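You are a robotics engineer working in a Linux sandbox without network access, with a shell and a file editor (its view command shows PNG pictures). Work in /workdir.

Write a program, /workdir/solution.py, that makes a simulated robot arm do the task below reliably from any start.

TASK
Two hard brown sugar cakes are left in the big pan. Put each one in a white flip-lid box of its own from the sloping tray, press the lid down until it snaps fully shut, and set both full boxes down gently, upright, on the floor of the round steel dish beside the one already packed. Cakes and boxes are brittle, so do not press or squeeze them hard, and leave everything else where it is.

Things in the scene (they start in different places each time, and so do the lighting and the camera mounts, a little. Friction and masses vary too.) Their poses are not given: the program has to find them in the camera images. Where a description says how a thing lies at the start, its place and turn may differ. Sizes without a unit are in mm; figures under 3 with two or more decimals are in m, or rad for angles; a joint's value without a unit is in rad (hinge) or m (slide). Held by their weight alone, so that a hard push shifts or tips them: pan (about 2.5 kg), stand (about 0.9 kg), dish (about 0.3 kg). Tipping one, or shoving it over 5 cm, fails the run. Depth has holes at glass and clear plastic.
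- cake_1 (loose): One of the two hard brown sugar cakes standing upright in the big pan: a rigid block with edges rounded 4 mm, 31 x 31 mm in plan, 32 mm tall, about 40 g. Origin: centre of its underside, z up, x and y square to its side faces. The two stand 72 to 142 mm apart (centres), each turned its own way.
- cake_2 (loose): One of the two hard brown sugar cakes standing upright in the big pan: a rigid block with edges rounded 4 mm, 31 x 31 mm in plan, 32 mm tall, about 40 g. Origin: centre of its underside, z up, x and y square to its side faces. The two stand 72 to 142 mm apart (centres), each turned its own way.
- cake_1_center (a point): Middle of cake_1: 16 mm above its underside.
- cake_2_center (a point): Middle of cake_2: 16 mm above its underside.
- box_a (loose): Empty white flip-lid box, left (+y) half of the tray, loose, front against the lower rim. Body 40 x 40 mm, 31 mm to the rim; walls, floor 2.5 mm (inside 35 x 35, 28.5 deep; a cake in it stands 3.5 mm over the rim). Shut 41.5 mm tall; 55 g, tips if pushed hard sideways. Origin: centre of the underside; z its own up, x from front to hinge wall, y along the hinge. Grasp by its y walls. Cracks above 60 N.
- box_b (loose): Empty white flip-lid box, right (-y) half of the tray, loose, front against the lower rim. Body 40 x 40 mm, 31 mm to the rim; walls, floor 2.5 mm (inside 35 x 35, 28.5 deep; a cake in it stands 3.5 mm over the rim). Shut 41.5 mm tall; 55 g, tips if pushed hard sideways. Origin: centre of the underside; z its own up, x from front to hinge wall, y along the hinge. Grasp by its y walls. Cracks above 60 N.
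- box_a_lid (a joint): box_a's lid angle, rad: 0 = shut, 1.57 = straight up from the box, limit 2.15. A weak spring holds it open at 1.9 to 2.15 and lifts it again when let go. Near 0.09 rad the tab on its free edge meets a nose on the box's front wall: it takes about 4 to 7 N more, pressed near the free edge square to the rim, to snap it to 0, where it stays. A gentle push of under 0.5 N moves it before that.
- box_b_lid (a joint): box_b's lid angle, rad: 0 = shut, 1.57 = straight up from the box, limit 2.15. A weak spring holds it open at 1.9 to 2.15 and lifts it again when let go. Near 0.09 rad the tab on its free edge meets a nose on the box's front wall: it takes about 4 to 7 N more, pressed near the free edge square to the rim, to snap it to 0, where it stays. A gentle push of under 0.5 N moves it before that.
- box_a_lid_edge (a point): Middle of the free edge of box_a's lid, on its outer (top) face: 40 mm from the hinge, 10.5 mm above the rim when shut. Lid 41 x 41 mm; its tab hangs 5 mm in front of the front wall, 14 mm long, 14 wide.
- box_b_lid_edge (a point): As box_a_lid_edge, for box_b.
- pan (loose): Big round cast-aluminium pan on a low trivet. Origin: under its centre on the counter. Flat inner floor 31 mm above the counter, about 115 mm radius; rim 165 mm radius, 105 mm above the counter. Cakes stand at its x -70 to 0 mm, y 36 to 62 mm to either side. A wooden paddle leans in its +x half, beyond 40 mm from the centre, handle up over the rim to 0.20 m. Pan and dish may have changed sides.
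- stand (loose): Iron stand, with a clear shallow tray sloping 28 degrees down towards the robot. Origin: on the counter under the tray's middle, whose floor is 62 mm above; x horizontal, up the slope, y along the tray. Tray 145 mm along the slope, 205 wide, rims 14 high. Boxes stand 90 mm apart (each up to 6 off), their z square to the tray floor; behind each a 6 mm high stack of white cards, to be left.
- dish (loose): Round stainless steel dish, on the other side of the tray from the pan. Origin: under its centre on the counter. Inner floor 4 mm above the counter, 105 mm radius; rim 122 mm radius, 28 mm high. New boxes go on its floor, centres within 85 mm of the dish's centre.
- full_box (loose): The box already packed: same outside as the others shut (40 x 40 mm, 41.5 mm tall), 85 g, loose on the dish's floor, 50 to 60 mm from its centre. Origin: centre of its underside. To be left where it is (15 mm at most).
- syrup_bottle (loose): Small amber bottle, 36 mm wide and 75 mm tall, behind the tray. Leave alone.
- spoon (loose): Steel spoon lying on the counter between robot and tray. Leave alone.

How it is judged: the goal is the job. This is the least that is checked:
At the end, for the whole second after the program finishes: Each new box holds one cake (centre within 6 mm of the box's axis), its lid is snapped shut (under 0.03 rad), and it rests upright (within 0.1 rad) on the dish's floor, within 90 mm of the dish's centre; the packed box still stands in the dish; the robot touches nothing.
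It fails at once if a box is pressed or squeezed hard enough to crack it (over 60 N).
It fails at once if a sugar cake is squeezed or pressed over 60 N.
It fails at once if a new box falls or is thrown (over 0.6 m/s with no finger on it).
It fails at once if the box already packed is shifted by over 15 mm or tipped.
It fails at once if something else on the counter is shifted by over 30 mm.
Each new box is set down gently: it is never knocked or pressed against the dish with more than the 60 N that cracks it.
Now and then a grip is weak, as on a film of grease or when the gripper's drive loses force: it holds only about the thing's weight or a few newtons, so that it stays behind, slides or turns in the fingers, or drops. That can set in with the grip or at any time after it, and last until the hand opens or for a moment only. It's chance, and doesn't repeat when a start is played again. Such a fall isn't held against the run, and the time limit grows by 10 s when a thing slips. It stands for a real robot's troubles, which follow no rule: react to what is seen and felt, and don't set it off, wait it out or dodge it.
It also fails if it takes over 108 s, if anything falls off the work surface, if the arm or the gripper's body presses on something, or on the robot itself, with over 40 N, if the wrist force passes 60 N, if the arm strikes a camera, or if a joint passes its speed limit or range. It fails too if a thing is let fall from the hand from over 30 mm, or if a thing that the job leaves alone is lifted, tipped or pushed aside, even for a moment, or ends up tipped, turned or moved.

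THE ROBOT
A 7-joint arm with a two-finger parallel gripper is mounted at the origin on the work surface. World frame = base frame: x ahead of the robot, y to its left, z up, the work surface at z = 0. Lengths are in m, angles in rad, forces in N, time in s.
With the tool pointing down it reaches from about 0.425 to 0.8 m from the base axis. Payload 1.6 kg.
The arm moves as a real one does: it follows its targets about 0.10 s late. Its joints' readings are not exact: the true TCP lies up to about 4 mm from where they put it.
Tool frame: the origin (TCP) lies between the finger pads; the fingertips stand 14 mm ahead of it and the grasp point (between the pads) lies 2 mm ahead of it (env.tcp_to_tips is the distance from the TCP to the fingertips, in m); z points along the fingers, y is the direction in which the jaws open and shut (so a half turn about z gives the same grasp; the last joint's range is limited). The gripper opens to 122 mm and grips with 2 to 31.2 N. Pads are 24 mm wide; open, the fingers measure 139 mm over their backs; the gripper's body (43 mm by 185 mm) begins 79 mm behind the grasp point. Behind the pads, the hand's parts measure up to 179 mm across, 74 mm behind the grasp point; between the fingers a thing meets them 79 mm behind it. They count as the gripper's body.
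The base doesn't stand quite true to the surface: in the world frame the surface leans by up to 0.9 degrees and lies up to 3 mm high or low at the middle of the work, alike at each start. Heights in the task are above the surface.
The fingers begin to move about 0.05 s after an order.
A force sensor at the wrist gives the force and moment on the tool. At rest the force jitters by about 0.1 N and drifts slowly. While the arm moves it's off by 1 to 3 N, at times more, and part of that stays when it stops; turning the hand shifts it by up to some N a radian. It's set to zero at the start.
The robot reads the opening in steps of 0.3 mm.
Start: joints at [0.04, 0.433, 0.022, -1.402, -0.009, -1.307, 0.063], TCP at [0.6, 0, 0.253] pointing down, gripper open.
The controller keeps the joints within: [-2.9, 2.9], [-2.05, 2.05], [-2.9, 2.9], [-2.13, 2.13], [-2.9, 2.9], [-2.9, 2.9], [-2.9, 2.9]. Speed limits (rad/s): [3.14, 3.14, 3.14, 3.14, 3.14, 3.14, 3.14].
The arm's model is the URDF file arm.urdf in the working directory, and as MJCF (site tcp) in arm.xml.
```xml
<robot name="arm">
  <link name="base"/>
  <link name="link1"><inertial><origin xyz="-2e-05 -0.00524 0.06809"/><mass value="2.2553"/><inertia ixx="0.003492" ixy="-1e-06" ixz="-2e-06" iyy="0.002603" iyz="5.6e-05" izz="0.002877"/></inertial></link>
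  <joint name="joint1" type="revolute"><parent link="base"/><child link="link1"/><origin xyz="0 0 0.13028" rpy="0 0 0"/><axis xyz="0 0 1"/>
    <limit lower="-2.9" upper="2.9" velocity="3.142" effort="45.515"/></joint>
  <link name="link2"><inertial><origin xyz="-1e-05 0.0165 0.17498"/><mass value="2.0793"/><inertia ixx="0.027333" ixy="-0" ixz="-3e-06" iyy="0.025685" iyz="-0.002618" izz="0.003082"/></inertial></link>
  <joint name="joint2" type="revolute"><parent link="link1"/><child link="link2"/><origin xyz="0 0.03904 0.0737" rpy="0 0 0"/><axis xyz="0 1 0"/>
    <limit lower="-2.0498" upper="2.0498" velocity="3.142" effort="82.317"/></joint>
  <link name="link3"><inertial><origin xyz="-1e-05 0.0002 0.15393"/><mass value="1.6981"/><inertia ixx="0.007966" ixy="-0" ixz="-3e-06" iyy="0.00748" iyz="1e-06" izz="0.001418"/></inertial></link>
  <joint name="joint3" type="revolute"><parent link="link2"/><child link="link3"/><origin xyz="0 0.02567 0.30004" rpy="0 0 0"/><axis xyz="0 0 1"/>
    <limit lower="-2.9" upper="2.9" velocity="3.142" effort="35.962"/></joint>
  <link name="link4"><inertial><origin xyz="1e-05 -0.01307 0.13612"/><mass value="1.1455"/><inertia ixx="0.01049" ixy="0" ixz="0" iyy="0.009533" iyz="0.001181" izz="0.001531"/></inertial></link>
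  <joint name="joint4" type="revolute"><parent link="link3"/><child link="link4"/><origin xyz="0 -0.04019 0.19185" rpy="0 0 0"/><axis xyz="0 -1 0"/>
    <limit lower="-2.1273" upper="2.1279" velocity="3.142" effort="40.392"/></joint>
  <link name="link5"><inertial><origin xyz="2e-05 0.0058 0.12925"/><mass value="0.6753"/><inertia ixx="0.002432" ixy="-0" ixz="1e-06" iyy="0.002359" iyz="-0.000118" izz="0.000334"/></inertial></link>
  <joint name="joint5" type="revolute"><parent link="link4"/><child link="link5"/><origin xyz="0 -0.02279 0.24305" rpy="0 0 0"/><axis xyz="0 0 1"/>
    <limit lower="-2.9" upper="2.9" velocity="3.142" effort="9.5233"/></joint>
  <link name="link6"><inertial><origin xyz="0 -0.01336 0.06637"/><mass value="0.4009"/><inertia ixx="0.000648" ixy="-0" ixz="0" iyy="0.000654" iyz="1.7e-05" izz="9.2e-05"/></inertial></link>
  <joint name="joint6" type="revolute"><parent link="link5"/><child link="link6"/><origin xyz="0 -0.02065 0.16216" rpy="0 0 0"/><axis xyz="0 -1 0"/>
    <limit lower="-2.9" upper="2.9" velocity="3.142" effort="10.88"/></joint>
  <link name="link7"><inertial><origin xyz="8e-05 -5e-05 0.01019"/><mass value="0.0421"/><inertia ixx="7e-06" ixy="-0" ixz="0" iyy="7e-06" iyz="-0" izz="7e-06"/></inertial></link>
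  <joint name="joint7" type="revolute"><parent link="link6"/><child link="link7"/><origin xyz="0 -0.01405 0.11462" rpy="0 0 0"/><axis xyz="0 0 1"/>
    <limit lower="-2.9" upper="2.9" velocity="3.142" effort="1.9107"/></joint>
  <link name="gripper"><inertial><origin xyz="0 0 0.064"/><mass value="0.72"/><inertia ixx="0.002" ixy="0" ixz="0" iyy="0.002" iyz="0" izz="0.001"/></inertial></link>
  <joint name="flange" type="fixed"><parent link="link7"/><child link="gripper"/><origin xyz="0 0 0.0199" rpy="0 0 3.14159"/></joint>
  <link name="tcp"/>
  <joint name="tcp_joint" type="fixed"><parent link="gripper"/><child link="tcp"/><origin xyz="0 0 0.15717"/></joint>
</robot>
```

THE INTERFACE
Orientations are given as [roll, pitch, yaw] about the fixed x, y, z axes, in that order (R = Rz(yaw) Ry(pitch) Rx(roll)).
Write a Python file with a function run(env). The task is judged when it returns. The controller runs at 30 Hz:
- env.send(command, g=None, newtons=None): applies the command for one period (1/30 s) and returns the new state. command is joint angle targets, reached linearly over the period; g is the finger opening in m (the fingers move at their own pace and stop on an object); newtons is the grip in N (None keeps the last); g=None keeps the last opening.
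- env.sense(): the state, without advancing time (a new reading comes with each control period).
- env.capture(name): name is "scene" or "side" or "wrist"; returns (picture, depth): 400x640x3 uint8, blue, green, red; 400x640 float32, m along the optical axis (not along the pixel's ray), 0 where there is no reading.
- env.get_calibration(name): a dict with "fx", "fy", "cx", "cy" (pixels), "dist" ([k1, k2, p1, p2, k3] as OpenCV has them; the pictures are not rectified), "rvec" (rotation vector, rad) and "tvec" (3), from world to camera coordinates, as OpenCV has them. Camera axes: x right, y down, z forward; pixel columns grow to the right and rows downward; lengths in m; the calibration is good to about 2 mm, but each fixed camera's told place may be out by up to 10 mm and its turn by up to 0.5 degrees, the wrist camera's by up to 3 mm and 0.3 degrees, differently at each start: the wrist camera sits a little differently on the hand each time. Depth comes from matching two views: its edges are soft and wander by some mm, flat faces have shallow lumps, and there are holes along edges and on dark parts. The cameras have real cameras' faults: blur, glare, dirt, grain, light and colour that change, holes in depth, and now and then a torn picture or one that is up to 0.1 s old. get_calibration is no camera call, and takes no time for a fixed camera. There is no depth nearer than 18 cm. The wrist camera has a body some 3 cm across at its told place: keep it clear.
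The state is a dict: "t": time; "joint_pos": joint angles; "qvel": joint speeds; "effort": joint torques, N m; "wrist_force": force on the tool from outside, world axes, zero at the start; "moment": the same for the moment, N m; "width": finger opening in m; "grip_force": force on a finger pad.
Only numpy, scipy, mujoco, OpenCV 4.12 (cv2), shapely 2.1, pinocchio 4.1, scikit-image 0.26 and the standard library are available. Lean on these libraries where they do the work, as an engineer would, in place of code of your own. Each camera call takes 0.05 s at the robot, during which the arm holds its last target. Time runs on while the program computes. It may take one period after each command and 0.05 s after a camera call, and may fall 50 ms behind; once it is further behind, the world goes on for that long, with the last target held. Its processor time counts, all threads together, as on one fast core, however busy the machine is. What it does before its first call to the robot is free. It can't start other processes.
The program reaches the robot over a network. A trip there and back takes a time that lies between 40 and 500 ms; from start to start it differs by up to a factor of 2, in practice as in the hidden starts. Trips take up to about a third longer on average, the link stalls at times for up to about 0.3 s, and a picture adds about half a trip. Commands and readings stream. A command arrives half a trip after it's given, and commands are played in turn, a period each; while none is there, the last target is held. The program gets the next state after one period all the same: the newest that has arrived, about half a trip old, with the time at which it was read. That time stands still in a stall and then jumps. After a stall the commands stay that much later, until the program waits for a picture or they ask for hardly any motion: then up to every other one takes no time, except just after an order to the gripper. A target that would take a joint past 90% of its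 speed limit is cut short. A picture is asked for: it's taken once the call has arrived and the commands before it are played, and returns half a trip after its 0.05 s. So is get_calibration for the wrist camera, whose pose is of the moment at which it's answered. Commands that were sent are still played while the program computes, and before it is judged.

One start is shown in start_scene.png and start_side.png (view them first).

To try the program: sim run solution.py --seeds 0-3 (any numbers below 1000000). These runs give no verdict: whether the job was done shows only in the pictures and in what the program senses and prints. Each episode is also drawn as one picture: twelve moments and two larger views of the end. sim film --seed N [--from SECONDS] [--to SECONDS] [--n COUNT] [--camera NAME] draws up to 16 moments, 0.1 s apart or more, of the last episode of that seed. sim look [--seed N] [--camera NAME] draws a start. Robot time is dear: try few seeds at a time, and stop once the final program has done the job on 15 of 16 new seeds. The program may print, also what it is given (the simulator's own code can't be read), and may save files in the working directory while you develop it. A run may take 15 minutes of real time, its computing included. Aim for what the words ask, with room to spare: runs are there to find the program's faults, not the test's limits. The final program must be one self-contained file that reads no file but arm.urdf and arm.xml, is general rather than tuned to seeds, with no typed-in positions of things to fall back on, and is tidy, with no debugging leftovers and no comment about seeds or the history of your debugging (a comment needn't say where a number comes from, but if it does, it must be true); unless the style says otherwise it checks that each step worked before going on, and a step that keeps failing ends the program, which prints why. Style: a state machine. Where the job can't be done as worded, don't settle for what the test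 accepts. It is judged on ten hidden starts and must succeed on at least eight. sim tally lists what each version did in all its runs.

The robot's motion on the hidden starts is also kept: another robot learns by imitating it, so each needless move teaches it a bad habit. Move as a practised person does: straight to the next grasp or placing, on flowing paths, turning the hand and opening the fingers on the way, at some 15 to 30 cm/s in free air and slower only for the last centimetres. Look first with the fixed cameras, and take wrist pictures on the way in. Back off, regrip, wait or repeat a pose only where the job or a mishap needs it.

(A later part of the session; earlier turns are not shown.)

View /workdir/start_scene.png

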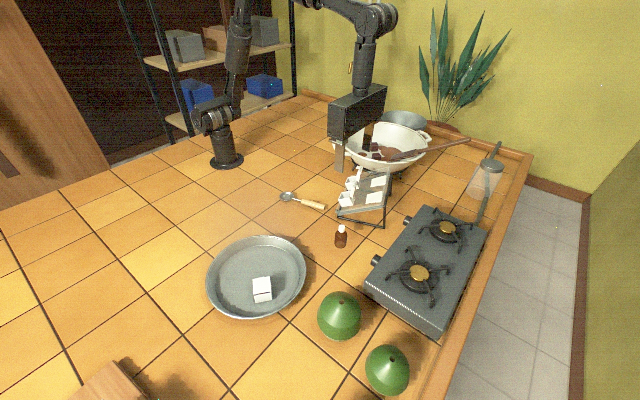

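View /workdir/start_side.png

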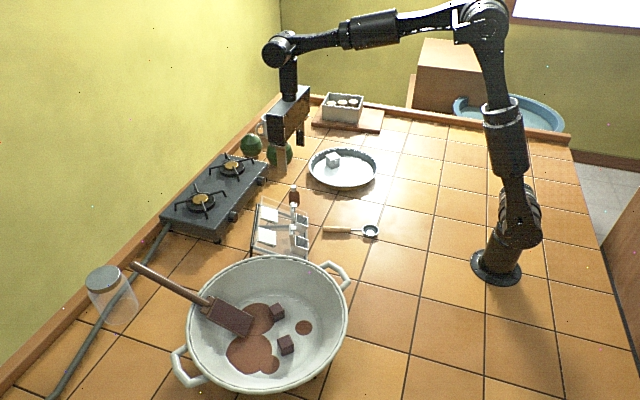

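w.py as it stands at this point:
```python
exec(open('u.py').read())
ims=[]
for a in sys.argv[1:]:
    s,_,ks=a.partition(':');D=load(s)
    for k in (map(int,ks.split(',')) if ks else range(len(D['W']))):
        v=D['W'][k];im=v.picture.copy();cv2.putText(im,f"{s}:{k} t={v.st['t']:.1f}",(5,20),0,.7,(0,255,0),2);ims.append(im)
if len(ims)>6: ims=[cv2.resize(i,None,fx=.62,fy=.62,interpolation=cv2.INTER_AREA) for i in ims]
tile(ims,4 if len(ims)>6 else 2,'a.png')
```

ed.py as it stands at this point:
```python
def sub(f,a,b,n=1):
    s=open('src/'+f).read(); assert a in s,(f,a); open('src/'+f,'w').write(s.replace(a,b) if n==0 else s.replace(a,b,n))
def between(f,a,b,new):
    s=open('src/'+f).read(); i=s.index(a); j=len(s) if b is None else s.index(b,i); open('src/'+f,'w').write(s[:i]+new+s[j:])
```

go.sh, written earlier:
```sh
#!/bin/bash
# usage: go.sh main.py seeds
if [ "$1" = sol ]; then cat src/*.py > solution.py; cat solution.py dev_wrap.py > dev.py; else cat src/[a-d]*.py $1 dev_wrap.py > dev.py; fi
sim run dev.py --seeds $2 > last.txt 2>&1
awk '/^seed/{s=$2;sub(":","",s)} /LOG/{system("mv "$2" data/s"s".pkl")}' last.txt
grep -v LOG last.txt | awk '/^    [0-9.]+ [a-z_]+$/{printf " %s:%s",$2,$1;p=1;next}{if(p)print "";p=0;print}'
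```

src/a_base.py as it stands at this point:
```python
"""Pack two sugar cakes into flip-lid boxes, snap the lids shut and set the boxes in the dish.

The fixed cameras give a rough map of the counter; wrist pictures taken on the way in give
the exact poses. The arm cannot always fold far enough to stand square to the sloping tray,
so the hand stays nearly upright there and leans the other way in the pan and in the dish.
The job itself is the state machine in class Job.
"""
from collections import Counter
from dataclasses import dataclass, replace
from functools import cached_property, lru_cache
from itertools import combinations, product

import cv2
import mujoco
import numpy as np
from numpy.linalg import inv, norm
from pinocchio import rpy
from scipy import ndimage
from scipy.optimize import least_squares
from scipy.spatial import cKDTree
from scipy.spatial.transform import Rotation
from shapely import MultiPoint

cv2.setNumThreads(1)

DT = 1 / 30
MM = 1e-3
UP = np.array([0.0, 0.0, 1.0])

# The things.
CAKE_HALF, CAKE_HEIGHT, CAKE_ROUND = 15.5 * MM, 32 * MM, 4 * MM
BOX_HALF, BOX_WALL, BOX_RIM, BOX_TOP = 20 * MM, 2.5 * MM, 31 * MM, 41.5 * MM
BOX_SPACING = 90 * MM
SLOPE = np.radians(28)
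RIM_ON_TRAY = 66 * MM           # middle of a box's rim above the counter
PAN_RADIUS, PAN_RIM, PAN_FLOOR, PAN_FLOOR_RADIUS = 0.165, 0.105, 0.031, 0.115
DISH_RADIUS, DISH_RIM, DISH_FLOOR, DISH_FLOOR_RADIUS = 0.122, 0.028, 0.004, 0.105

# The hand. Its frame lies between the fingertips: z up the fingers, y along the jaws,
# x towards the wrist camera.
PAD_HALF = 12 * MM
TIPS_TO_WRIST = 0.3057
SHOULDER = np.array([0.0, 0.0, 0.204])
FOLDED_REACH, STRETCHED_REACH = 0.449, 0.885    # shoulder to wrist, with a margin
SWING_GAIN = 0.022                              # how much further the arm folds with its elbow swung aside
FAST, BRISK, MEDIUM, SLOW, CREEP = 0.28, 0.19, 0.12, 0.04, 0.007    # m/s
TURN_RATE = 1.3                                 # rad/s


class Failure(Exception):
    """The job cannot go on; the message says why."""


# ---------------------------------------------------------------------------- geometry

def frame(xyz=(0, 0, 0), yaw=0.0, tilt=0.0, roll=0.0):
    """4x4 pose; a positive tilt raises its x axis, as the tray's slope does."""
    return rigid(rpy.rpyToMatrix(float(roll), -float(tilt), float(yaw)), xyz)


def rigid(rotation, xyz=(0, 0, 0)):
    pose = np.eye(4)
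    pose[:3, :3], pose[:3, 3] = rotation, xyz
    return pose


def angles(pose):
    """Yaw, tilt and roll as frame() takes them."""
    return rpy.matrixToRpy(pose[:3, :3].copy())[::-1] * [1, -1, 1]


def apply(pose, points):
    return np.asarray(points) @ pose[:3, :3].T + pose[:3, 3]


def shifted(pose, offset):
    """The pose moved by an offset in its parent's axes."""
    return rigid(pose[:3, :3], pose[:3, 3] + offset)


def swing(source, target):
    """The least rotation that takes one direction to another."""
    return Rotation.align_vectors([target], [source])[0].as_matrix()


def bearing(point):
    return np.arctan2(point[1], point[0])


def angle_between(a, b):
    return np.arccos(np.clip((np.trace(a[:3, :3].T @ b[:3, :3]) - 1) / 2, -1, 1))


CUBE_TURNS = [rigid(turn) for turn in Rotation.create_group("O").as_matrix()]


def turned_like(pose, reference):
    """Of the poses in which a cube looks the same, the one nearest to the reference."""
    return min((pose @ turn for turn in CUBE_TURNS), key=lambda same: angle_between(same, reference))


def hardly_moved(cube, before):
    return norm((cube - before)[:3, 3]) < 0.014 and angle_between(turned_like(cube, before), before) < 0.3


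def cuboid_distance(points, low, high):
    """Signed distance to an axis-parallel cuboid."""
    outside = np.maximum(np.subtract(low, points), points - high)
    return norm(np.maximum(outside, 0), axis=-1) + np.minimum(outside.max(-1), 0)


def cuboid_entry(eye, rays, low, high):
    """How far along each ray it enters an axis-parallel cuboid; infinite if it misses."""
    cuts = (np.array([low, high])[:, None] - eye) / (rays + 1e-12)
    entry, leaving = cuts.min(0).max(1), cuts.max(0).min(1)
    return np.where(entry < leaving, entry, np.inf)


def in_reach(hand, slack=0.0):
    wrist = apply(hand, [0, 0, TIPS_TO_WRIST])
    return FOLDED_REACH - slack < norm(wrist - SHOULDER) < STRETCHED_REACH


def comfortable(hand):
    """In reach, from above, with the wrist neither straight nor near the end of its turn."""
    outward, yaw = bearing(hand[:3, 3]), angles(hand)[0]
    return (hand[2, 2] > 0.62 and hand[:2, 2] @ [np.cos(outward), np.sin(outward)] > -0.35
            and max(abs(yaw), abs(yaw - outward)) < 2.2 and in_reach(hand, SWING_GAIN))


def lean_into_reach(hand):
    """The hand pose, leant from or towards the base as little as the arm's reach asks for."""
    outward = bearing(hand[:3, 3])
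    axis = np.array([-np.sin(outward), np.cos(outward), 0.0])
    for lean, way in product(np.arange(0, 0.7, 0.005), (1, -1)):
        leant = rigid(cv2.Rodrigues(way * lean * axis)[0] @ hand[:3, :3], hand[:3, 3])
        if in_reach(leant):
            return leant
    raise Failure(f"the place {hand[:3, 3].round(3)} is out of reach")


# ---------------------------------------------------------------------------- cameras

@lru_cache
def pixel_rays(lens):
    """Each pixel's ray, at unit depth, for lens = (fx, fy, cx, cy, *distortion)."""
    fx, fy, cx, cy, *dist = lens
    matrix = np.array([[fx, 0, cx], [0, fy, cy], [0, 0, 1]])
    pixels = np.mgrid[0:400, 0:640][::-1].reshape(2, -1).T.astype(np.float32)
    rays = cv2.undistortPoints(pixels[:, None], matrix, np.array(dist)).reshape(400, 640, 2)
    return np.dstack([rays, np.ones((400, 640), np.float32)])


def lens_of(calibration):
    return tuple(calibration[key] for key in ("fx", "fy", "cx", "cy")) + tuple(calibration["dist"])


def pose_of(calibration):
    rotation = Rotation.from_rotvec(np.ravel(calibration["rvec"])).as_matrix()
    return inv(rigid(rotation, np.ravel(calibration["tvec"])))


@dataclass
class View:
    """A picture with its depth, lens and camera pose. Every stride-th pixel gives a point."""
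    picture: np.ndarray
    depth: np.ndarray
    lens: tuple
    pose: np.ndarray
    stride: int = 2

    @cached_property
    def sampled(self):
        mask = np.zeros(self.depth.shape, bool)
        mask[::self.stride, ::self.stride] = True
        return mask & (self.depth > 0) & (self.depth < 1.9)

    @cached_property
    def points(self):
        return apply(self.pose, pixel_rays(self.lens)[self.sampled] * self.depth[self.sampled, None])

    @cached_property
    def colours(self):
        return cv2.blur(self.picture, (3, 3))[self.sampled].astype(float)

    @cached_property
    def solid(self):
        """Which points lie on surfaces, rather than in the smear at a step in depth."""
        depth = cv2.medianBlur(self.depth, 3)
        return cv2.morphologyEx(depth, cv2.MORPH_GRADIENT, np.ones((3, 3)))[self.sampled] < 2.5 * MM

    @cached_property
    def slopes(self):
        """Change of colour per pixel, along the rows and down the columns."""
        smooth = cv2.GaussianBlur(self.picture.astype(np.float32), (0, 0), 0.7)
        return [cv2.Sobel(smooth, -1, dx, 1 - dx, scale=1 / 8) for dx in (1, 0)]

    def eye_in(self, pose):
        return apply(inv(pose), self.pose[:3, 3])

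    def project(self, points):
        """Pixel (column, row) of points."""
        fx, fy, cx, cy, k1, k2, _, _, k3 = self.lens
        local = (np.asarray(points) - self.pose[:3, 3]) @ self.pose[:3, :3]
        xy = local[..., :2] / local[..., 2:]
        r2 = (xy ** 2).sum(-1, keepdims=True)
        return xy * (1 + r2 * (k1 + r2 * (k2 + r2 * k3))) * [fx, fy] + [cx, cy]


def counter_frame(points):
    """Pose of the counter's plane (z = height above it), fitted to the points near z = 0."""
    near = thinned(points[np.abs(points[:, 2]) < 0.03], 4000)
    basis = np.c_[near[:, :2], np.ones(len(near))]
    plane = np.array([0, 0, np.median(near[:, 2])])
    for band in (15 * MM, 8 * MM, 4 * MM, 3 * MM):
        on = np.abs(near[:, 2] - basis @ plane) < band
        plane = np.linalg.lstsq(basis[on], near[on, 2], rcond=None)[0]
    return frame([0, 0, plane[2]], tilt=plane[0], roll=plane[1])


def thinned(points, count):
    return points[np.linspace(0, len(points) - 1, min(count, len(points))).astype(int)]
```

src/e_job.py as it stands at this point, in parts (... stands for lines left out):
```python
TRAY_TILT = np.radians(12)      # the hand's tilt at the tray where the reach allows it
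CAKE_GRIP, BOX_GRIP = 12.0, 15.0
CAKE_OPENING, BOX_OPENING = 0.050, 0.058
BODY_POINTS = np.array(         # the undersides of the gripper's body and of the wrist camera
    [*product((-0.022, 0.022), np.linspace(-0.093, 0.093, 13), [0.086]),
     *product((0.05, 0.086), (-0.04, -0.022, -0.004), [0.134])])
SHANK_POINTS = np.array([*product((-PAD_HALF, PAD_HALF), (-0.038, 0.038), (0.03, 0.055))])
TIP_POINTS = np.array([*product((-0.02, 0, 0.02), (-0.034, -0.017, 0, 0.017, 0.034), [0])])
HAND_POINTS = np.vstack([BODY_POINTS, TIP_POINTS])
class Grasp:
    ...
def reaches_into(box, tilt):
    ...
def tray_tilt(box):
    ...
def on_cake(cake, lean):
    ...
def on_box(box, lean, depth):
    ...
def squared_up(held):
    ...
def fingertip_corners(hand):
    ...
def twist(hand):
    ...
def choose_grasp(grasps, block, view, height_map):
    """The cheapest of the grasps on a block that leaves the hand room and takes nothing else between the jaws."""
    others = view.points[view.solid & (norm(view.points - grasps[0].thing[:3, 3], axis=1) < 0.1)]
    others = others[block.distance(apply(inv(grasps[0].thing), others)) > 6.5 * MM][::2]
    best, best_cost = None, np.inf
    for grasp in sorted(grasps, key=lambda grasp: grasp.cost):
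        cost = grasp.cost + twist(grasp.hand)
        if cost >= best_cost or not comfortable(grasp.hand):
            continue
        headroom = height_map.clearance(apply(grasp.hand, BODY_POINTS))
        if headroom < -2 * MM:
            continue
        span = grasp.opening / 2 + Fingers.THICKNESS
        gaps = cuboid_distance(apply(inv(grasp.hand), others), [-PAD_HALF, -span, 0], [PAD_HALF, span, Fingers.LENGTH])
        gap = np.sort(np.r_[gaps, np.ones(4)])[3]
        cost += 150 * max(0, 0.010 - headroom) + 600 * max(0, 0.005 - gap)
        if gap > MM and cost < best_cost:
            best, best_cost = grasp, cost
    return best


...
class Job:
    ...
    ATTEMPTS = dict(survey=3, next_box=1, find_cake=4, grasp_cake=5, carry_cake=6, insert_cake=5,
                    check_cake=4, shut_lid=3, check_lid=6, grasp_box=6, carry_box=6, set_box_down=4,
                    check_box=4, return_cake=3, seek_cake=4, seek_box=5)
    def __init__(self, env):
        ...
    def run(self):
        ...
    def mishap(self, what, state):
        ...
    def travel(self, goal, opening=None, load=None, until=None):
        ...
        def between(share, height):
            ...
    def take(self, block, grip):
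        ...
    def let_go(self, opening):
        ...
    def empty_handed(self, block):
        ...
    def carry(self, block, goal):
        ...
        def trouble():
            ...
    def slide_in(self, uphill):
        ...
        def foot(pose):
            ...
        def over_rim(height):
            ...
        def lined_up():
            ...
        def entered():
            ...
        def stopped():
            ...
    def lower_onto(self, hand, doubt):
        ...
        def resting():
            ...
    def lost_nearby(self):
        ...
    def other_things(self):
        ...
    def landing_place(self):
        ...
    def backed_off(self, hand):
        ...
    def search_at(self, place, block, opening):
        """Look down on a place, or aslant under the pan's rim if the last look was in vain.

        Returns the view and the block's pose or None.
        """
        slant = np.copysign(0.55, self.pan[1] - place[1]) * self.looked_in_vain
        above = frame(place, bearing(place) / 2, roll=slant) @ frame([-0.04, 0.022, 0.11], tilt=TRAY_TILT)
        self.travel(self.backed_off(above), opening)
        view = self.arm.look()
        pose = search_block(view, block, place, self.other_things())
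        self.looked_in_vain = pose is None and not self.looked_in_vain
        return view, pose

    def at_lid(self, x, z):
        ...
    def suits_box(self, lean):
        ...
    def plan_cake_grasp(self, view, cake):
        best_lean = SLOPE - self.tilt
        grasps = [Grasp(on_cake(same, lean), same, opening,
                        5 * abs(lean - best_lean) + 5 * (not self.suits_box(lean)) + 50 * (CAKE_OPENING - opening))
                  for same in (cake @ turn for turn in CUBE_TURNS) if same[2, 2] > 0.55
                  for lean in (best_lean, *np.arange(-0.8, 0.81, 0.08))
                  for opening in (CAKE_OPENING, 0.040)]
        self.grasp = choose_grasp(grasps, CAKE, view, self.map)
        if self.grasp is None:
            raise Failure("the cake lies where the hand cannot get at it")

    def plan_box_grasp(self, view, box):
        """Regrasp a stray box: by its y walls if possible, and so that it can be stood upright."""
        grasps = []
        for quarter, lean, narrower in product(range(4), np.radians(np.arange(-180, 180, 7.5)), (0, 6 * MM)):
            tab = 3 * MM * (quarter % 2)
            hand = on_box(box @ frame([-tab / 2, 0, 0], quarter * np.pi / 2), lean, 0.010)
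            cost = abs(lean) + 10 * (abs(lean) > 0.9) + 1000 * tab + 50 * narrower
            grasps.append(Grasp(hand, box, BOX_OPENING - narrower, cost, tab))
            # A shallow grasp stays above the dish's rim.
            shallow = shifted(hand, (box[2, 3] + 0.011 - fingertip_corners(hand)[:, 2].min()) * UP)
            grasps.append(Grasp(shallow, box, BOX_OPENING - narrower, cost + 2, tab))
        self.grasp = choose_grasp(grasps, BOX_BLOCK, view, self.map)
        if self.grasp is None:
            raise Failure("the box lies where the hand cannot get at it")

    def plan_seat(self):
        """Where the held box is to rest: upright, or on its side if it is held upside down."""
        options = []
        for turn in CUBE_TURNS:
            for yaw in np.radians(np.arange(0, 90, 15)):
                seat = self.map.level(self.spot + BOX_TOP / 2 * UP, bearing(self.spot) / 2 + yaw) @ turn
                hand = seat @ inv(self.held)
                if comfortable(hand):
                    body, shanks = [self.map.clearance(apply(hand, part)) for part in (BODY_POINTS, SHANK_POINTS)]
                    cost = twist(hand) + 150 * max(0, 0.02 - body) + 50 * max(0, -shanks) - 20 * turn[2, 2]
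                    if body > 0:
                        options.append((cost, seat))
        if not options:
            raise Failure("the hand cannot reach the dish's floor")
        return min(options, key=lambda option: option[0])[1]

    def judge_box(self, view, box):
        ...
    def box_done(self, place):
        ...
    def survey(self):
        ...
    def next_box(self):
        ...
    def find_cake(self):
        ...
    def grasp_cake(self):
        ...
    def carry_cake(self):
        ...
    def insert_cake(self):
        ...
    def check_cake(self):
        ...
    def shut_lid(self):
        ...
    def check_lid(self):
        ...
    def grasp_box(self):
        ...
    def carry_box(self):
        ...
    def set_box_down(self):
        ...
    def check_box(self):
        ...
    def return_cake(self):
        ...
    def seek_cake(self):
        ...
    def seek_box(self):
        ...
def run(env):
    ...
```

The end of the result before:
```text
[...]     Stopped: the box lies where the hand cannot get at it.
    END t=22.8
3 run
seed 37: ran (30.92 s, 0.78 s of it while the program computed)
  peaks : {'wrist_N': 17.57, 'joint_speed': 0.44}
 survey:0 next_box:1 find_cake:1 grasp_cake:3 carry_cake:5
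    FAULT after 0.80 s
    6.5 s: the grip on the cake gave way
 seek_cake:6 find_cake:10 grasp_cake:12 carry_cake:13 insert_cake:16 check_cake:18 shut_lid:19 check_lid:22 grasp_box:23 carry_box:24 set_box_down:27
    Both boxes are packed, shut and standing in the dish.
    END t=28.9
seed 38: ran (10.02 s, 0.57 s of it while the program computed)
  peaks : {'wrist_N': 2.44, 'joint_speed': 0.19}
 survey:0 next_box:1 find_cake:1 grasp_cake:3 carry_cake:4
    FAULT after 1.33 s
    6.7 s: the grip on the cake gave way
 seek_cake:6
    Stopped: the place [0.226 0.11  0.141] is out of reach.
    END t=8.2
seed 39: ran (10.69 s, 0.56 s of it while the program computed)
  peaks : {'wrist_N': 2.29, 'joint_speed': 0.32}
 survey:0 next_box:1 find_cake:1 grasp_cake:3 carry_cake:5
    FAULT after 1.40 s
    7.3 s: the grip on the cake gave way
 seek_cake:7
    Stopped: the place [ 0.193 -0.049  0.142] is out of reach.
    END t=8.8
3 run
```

```bash
cd /workdir; python w.py 30:4,6,8 33:4,5,6,8 36:4; python - <<'E'
exec(open('u.py').read())
ims=[]
for s in(38,39):
    D=load(s);F=[replace(v,stride=1) for v in D['V'] if v.name!='wrist'];n=N(D,'seek_cake')[0];m=HeightMap(F[:2]);print(n[3]['lost_at'],m.find_newcomer(F[2:4],n[3]['lost_at'],[]));ims+=[v.picture for v in F[2:4]]
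tile(ims,2,'b.png')
for s in (33,36):
  D=load(s)
  for n in D['notes']:
    if n[0] in('check_box','seek_box'):
      v=pic(D,n);b=search_block(v,BOX_BLOCK,apply(v.pose,[0,0,.26]));print(s,ps(right_way_round(v,b)),np.sort([SHUT_BOX.mismatch(v,b@T) for T in CUBE_TURNS])[:4],norm(b[:2,3]-n[3]['dish']))
E
```

View /workdir/pics/a.png

View /workdir/pics/b.png

```text
[0.42 0.07 0.17] [0.27 0.09 0.03]
[ 0.41 -0.11  0.17] [ 0.23 -0.08  0.03]
33 [573.7  156.29  18.  ] [  8.78 -87.4   20.89] [-130.19    3.08    4.01    6.55] 0.2836133166820893
33 [465.89 473.43  21.63] [ 25.21 -82.74   2.35] [-108.4     0.      1.26    6.29] 0.05152139224702127
33 [464.46 473.8   21.17] [ 33.33 -87.72   9.96] [-129.18    0.7     3.86    5.46] 0.052431553728167886
33 [464.46 473.24  21.13] [ 36.38 -87.75  13.08] [-147.31   -0.28    5.22    5.81] 0.051921821643370746
33 [464.71 473.66  21.23] [ 29.3  -87.42   5.85] [-132.44    4.8     4.99    5.51] 0.05220230050534194
36 [ 507.53 -201.28   17.88] [ -2.81 -87.1    9.77] [-137.66    0.62    5.83    7.41] 0.1505646074365498
```

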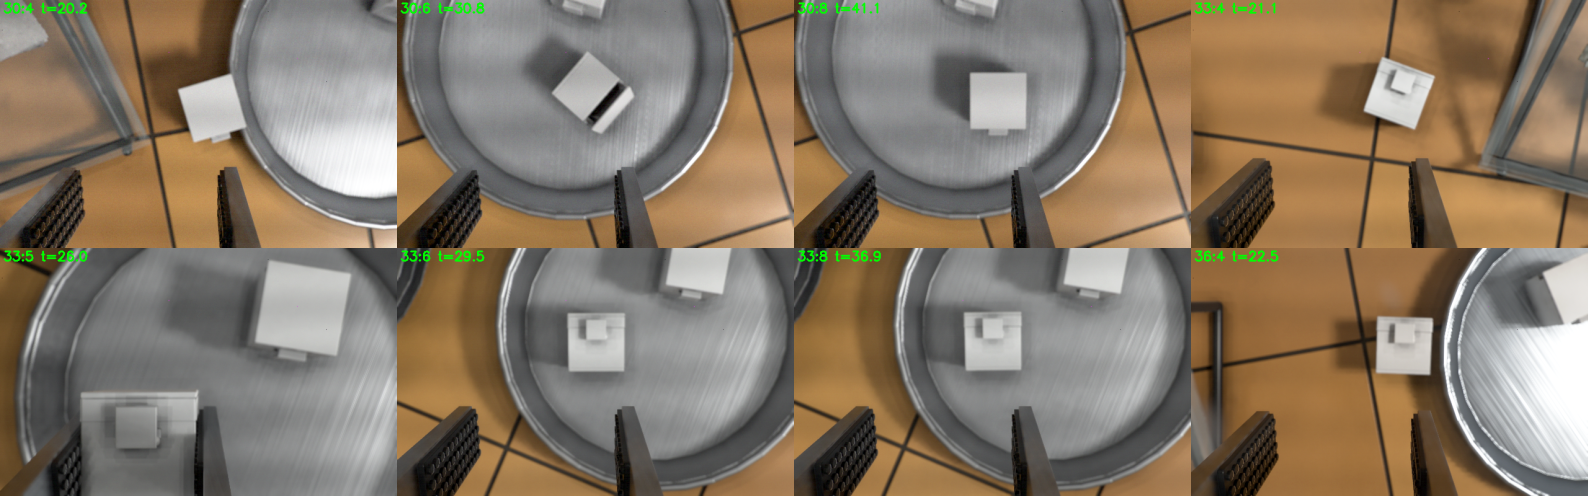

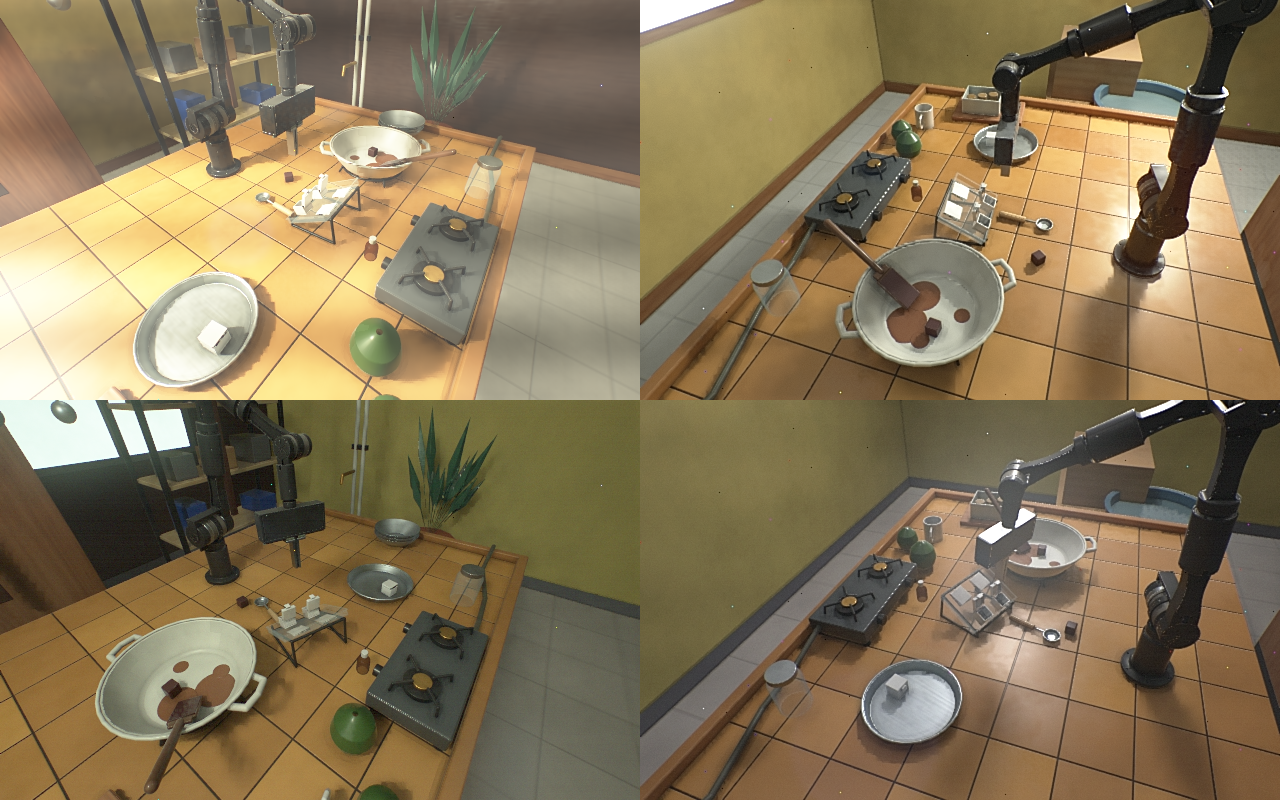

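```bash
cd /workdir; python - <<'E'
from ed import *
between('a_base.py','    @cached_property\n    def solid','    @cached_property\n    def slopes','''    @cached_property
    def steepness(self):
        """Range of depth over the pixels around each point; it is large in the smear at a step."""
        depth = cv2.medianBlur(self.depth, 3)
        return cv2.morphologyEx(depth, cv2.MORPH_GRADIENT, np.ones((3, 3)))[self.sampled]

    @cached_property
    def solid(self):
        return self.steepness < 2.5 * MM

''')
sub('e_job.py','view.points[view.solid & (norm(view.points - grasps','view.points[(view.steepness < 8 * MM) & (norm(view.points - grasps')
between('a_base.py','def lean_into_reach','# ------','''def lean_into_reach(hand, pivot=None):
    """The hand pose, leant about its tips or a pivot by as little as the arm's reach asks for."""
    pivot = hand[:3, 3] if pivot is None else pivot
    outward = frame(pivot, bearing(pivot))
    local = inv(outward) @ hand
    for lean, way in product(np.arange(0, 1.1, 0.005), (1, -1)):
        leant = outward @ frame(tilt=way * lean) @ local
        if in_reach(leant):
            return leant
    raise Failure(f"the place {hand[:3, 3].round(3)} is out of reach")


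''')
sub('e_job.py','self.travel(self.backed_off(above), opening)','self.travel(self.backed_off(lean_into_reach(above, place)), opening)')
between('e_job.py','        for quarter, lean, narrower','        self.grasp = choose_grasp(grasps, BOX','''        for same, lean, narrower in product(top_up(box), np.radians(np.arange(-45, 46, 7.5)), (0, 6 * MM)):
            jaws = np.abs(same[:3, 1] @ box[:3, :3]).argmax()
            tab = 3 * MM * (jaws == 0)
            deep = shifted(same @ frame(tilt=-lean) @ frame(-0.007 * UP), -tab / 2 * box[:3, 0])
            shallow = shifted(deep, (box[2, 3] + 0.012 - fingertip_corners(deep)[:, 2].min()) * UP)
            off_axis = np.arccos(np.clip(deep[:3, 2] @ box[:3, 2], -1, 1))
            cost = off_axis + 10 * (off_axis > 0.85) + 3 * (jaws != 1) + 50 * narrower
            grasps += [Grasp(deep, box, BOX_OPENING - narrower, cost, tab),
                       Grasp(shallow, box, BOX_OPENING - narrower, cost + 2, tab)]
''')
sub('e_job.py','for same in (cake @ turn for turn in CUBE_TURNS) if same[2, 2] > 0.55','for same in top_up(cake)')
sub('a_base.py','def hardly_moved','''def top_up(pose):
    """Of the poses in which a cube looks the same, those whose z points more or less up."""
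    return [same for same in (pose @ turn for turn in CUBE_TURNS) if same[2, 2] > 0.55]


def hardly_moved''')
between('e_job.py','    def plan_seat','        if not options:','''    def plan_seat(self):
        """Where the held box is to rest: upright if the grip allows, else with its lid to one side."""
        options, outward = [], self.spot[:2] / norm(self.spot[:2])
        for turn, yaw in product(CUBE_TURNS, np.radians(np.arange(0, 90, 15))):
            seat = self.map.level(self.spot + BOX_TOP / 2 * UP, bearing(self.spot) / 2 + yaw) @ turn
            hand = seat @ inv(self.held)
            if comfortable(hand):
                body, shanks = [self.map.clearance(apply(hand, part)) for part in (BODY_POINTS, SHANK_POINTS)]
                cost = twist(hand) + 150 * max(0, 0.02 - body) + 50 * max(0, -shanks)
                if body > 0:
                    options.append((cost - 20 * turn[2, 2] + 6 * abs(seat[:2, 2] @ outward), seat))
''')
E
cat > t22.py <<'E'
exec(open('u.py').read())
def J(D):
    j=Job.__new__(Job);j.map=HeightMap([replace(x,stride=1) for x in D['V'][:2]]);return j
for s in (20,21,22,30,31,32,33,34,35,36):
  D=load(s);n=N(D,'seek_box')[0];v=pic(D,n);j=J(D);j.map.revise(apply(n[3]['box'],[.02,0,.02]),.05,high=RIM_ON_TRAY);b=right_way_round(v,search_block(v,BOX_BLOCK,apply(v.pose,[0,0,.26])))
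  try: j.plan_box_grasp(v,b);print(s,ps(b),ps(j.grasp.hand),round(j.grasp.cost,1))
  except Failure: print(s,'fail')
for s in range(10,18):
  D=load(s);j=J(D)
  for k,n in enumerate(D['notes']):
    if n[0]=='find_cake':
      v=pic(D,n);j.tilt=n[3]['tilt'];c=locate_block(v,CAKE,n[3]['cake']);t=time.process_time();j.plan_cake_grasp(v,c);print(s,np.degrees(angles(j.grasp.hand)),round(j.grasp.cost,2),j.grasp.opening,round(time.process_time()-t,3))
E
python t22.py; ./go.sh sol 38,39 "('carry_cake',1.36,1.36,2)"; ./go.sh sol 33 "('carry_box',0.9,0.9,7)"; ./go.sh sol 36 "('carry_box',1.27,1.27,2)"
```

```text
20 [472.   155.34  18.06] [ 18.07 -87.59 -11.22] [474.62 151.08  13.16] [-63.11  45.42   3.37] 14.6
21 [523.33 -69.41  60.79] [ 18.76 -33.24  -0.28] [519.71 -70.68  54.93] [ 18.76 -33.24  -0.28] 0.0
22 [528.87 173.44  17.89] [-18.82 -87.46 -12.65] [529.61 178.29  12.9 ] [86.28 44.39 -3.47] 14.6
30 [ 531.8  -222.21   19.88] [95.27  0.1  89.06] [ 527.09 -224.14   40.22] [  5.37 -44.06   0.14] 5.8
31 [445.25 132.65  20.15] [105.64  -0.1   -0.94] [445.37 132.67  13.15] [-74.36   0.1    0.94] 0.0
32 [489.77 143.63  18.15] [ 52.14 -87.36   6.06] [492.99 140.88  12.58] [-45.92  37.18   3.29] 14.6
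33 [573.7  156.29  18.  ] [  8.78 -87.4   20.89] [572.88 151.48  12.98] [ 75.53 -44.02  -3.37] 14.6
34 [ 476.75 -176.1    17.77] [157.22  -1.13 -94.69] [ 480.28 -171.79   13.27] [68.55 49.68 -1.75] 4.1
35 [515.84 344.3   22.26] [ 95.45 -87.83  -6.8 ] [516.87 339.66  17.13] [102.01 -42.85  -0.35] 0.8
36 [ 507.53 -201.28   17.88] [ -2.81 -87.1    9.77] [ 506.71 -206.12   12.89] [-105.4    44.44    4.01] 14.6
10 [-22.61 -17.23   0.47] 0.0 0.05 0.03
10 [ 61.08 -18.91  -0.43] 0.0 0.05 0.032
11 [ 16.22 -17.27  -0.09] 0.0 0.05 0.033
11 [ -2.89 -21.27   0.04] 0.5 0.04 0.049
12 [ -8.66 -15.3   -0.05] 0.0 0.05 0.032
12 [  5.15 -15.32  -0.16] 0.0 0.05 0.032
13 [ -0.61 -16.68  -0.  ] 0.0 0.05 0.034
13 [-19.58 -17.86   0.17] 0.0 0.05 0.033
14 [-11.71 -22.85   0.39] 0.0 0.05 0.032
14 [  3.07 -22.77   0.18] 0.0 0.05 0.03
15 [ 64.23 -27.66  -0.39] 0.0 0.05 0.047
15 [-22.86 -27.09   0.38] 0.0 0.05 0.019
16 [  5.16 -23.3    0.12] 0.0 0.05 0.032
16 [-62.13 -24.38   0.77] 0.0 0.05 0.032
17 [ -1.23 -15.34  -0.07] 0.0 0.05 0.033
17 [ 10.18 -15.39  -0.27] 0.0 0.05 0.032
seed 38: ran (12.11 s, 0.59 s of it while the program computed)
  peaks : {'wrist_N': 2.55, 'joint_speed': 0.2}
 survey:0 next_box:1 find_cake:1 grasp_cake:3 carry_cake:4
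    FAULT after 1.33 s
    6.8 s: the grip on the cake gave way
 seek_cake:6
    Stopped: the cake lies where the hand cannot get at it.
    END t=10.3
seed 39: ran (42.55 s, 0.58 s of it while the program computed)
  peaks : {'wrist_N': 20.18, 'joint_speed': 0.66}
 survey:0 next_box:1 find_cake:1 grasp_cake:4 carry_cake:5
    FAULT after 1.33 s
    7.6 s: the grip on the cake gave way
 seek_cake:7 find_cake:11 grasp_cake:14 carry_cake:15
    15.7 s: this grip cannot put the cake in the box
 return_cake:15 find_cake:20 grasp_cake:22 carry_cake:24 insert_cake:27 check_cake:29 shut_lid:31 check_lid:33 grasp_box:35 carry_box:36 set_box_down:39
    Both boxes are packed, shut and standing in the dish.
    END t=40.6
2 run
seed 33: ran (33.62 s, 1.0 s of it while the program computed)
  peaks : {'wrist_N': 20.86, 'joint_speed': 0.56}
 survey:0 next_box:0 find_cake:0 grasp_cake:3 carry_cake:4 insert_cake:8 check_cake:10 shut_lid:11 check_lid:13 grasp_box:14 carry_box:16
    FAULT after 0.90 s
    17.8 s: the grip on the box gave way
 seek_box:17 grasp_box:22 carry_box:23 set_box_down:27 check_box:28
    Both boxes are packed, shut and standing in the dish.
    END t=31.8
1 run
seed 36: ran (36.48 s, 1.07 s of it while the program computed)
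  peaks : {'wrist_N': 18.4, 'joint_speed': 0.66}
 survey:0 next_box:1 find_cake:1 grasp_cake:3 carry_cake:5 insert_cake:8 check_cake:10 shut_lid:11 check_lid:14 grasp_box:15 carry_box:16
    FAULT after 1.27 s
    18.7 s: the grip on the box gave way
 seek_box:18 grasp_box:24 carry_box:25 set_box_down:29 check_box:30
    Both boxes are packed, shut and standing in the dish.
    END t=34.5
1 run
```

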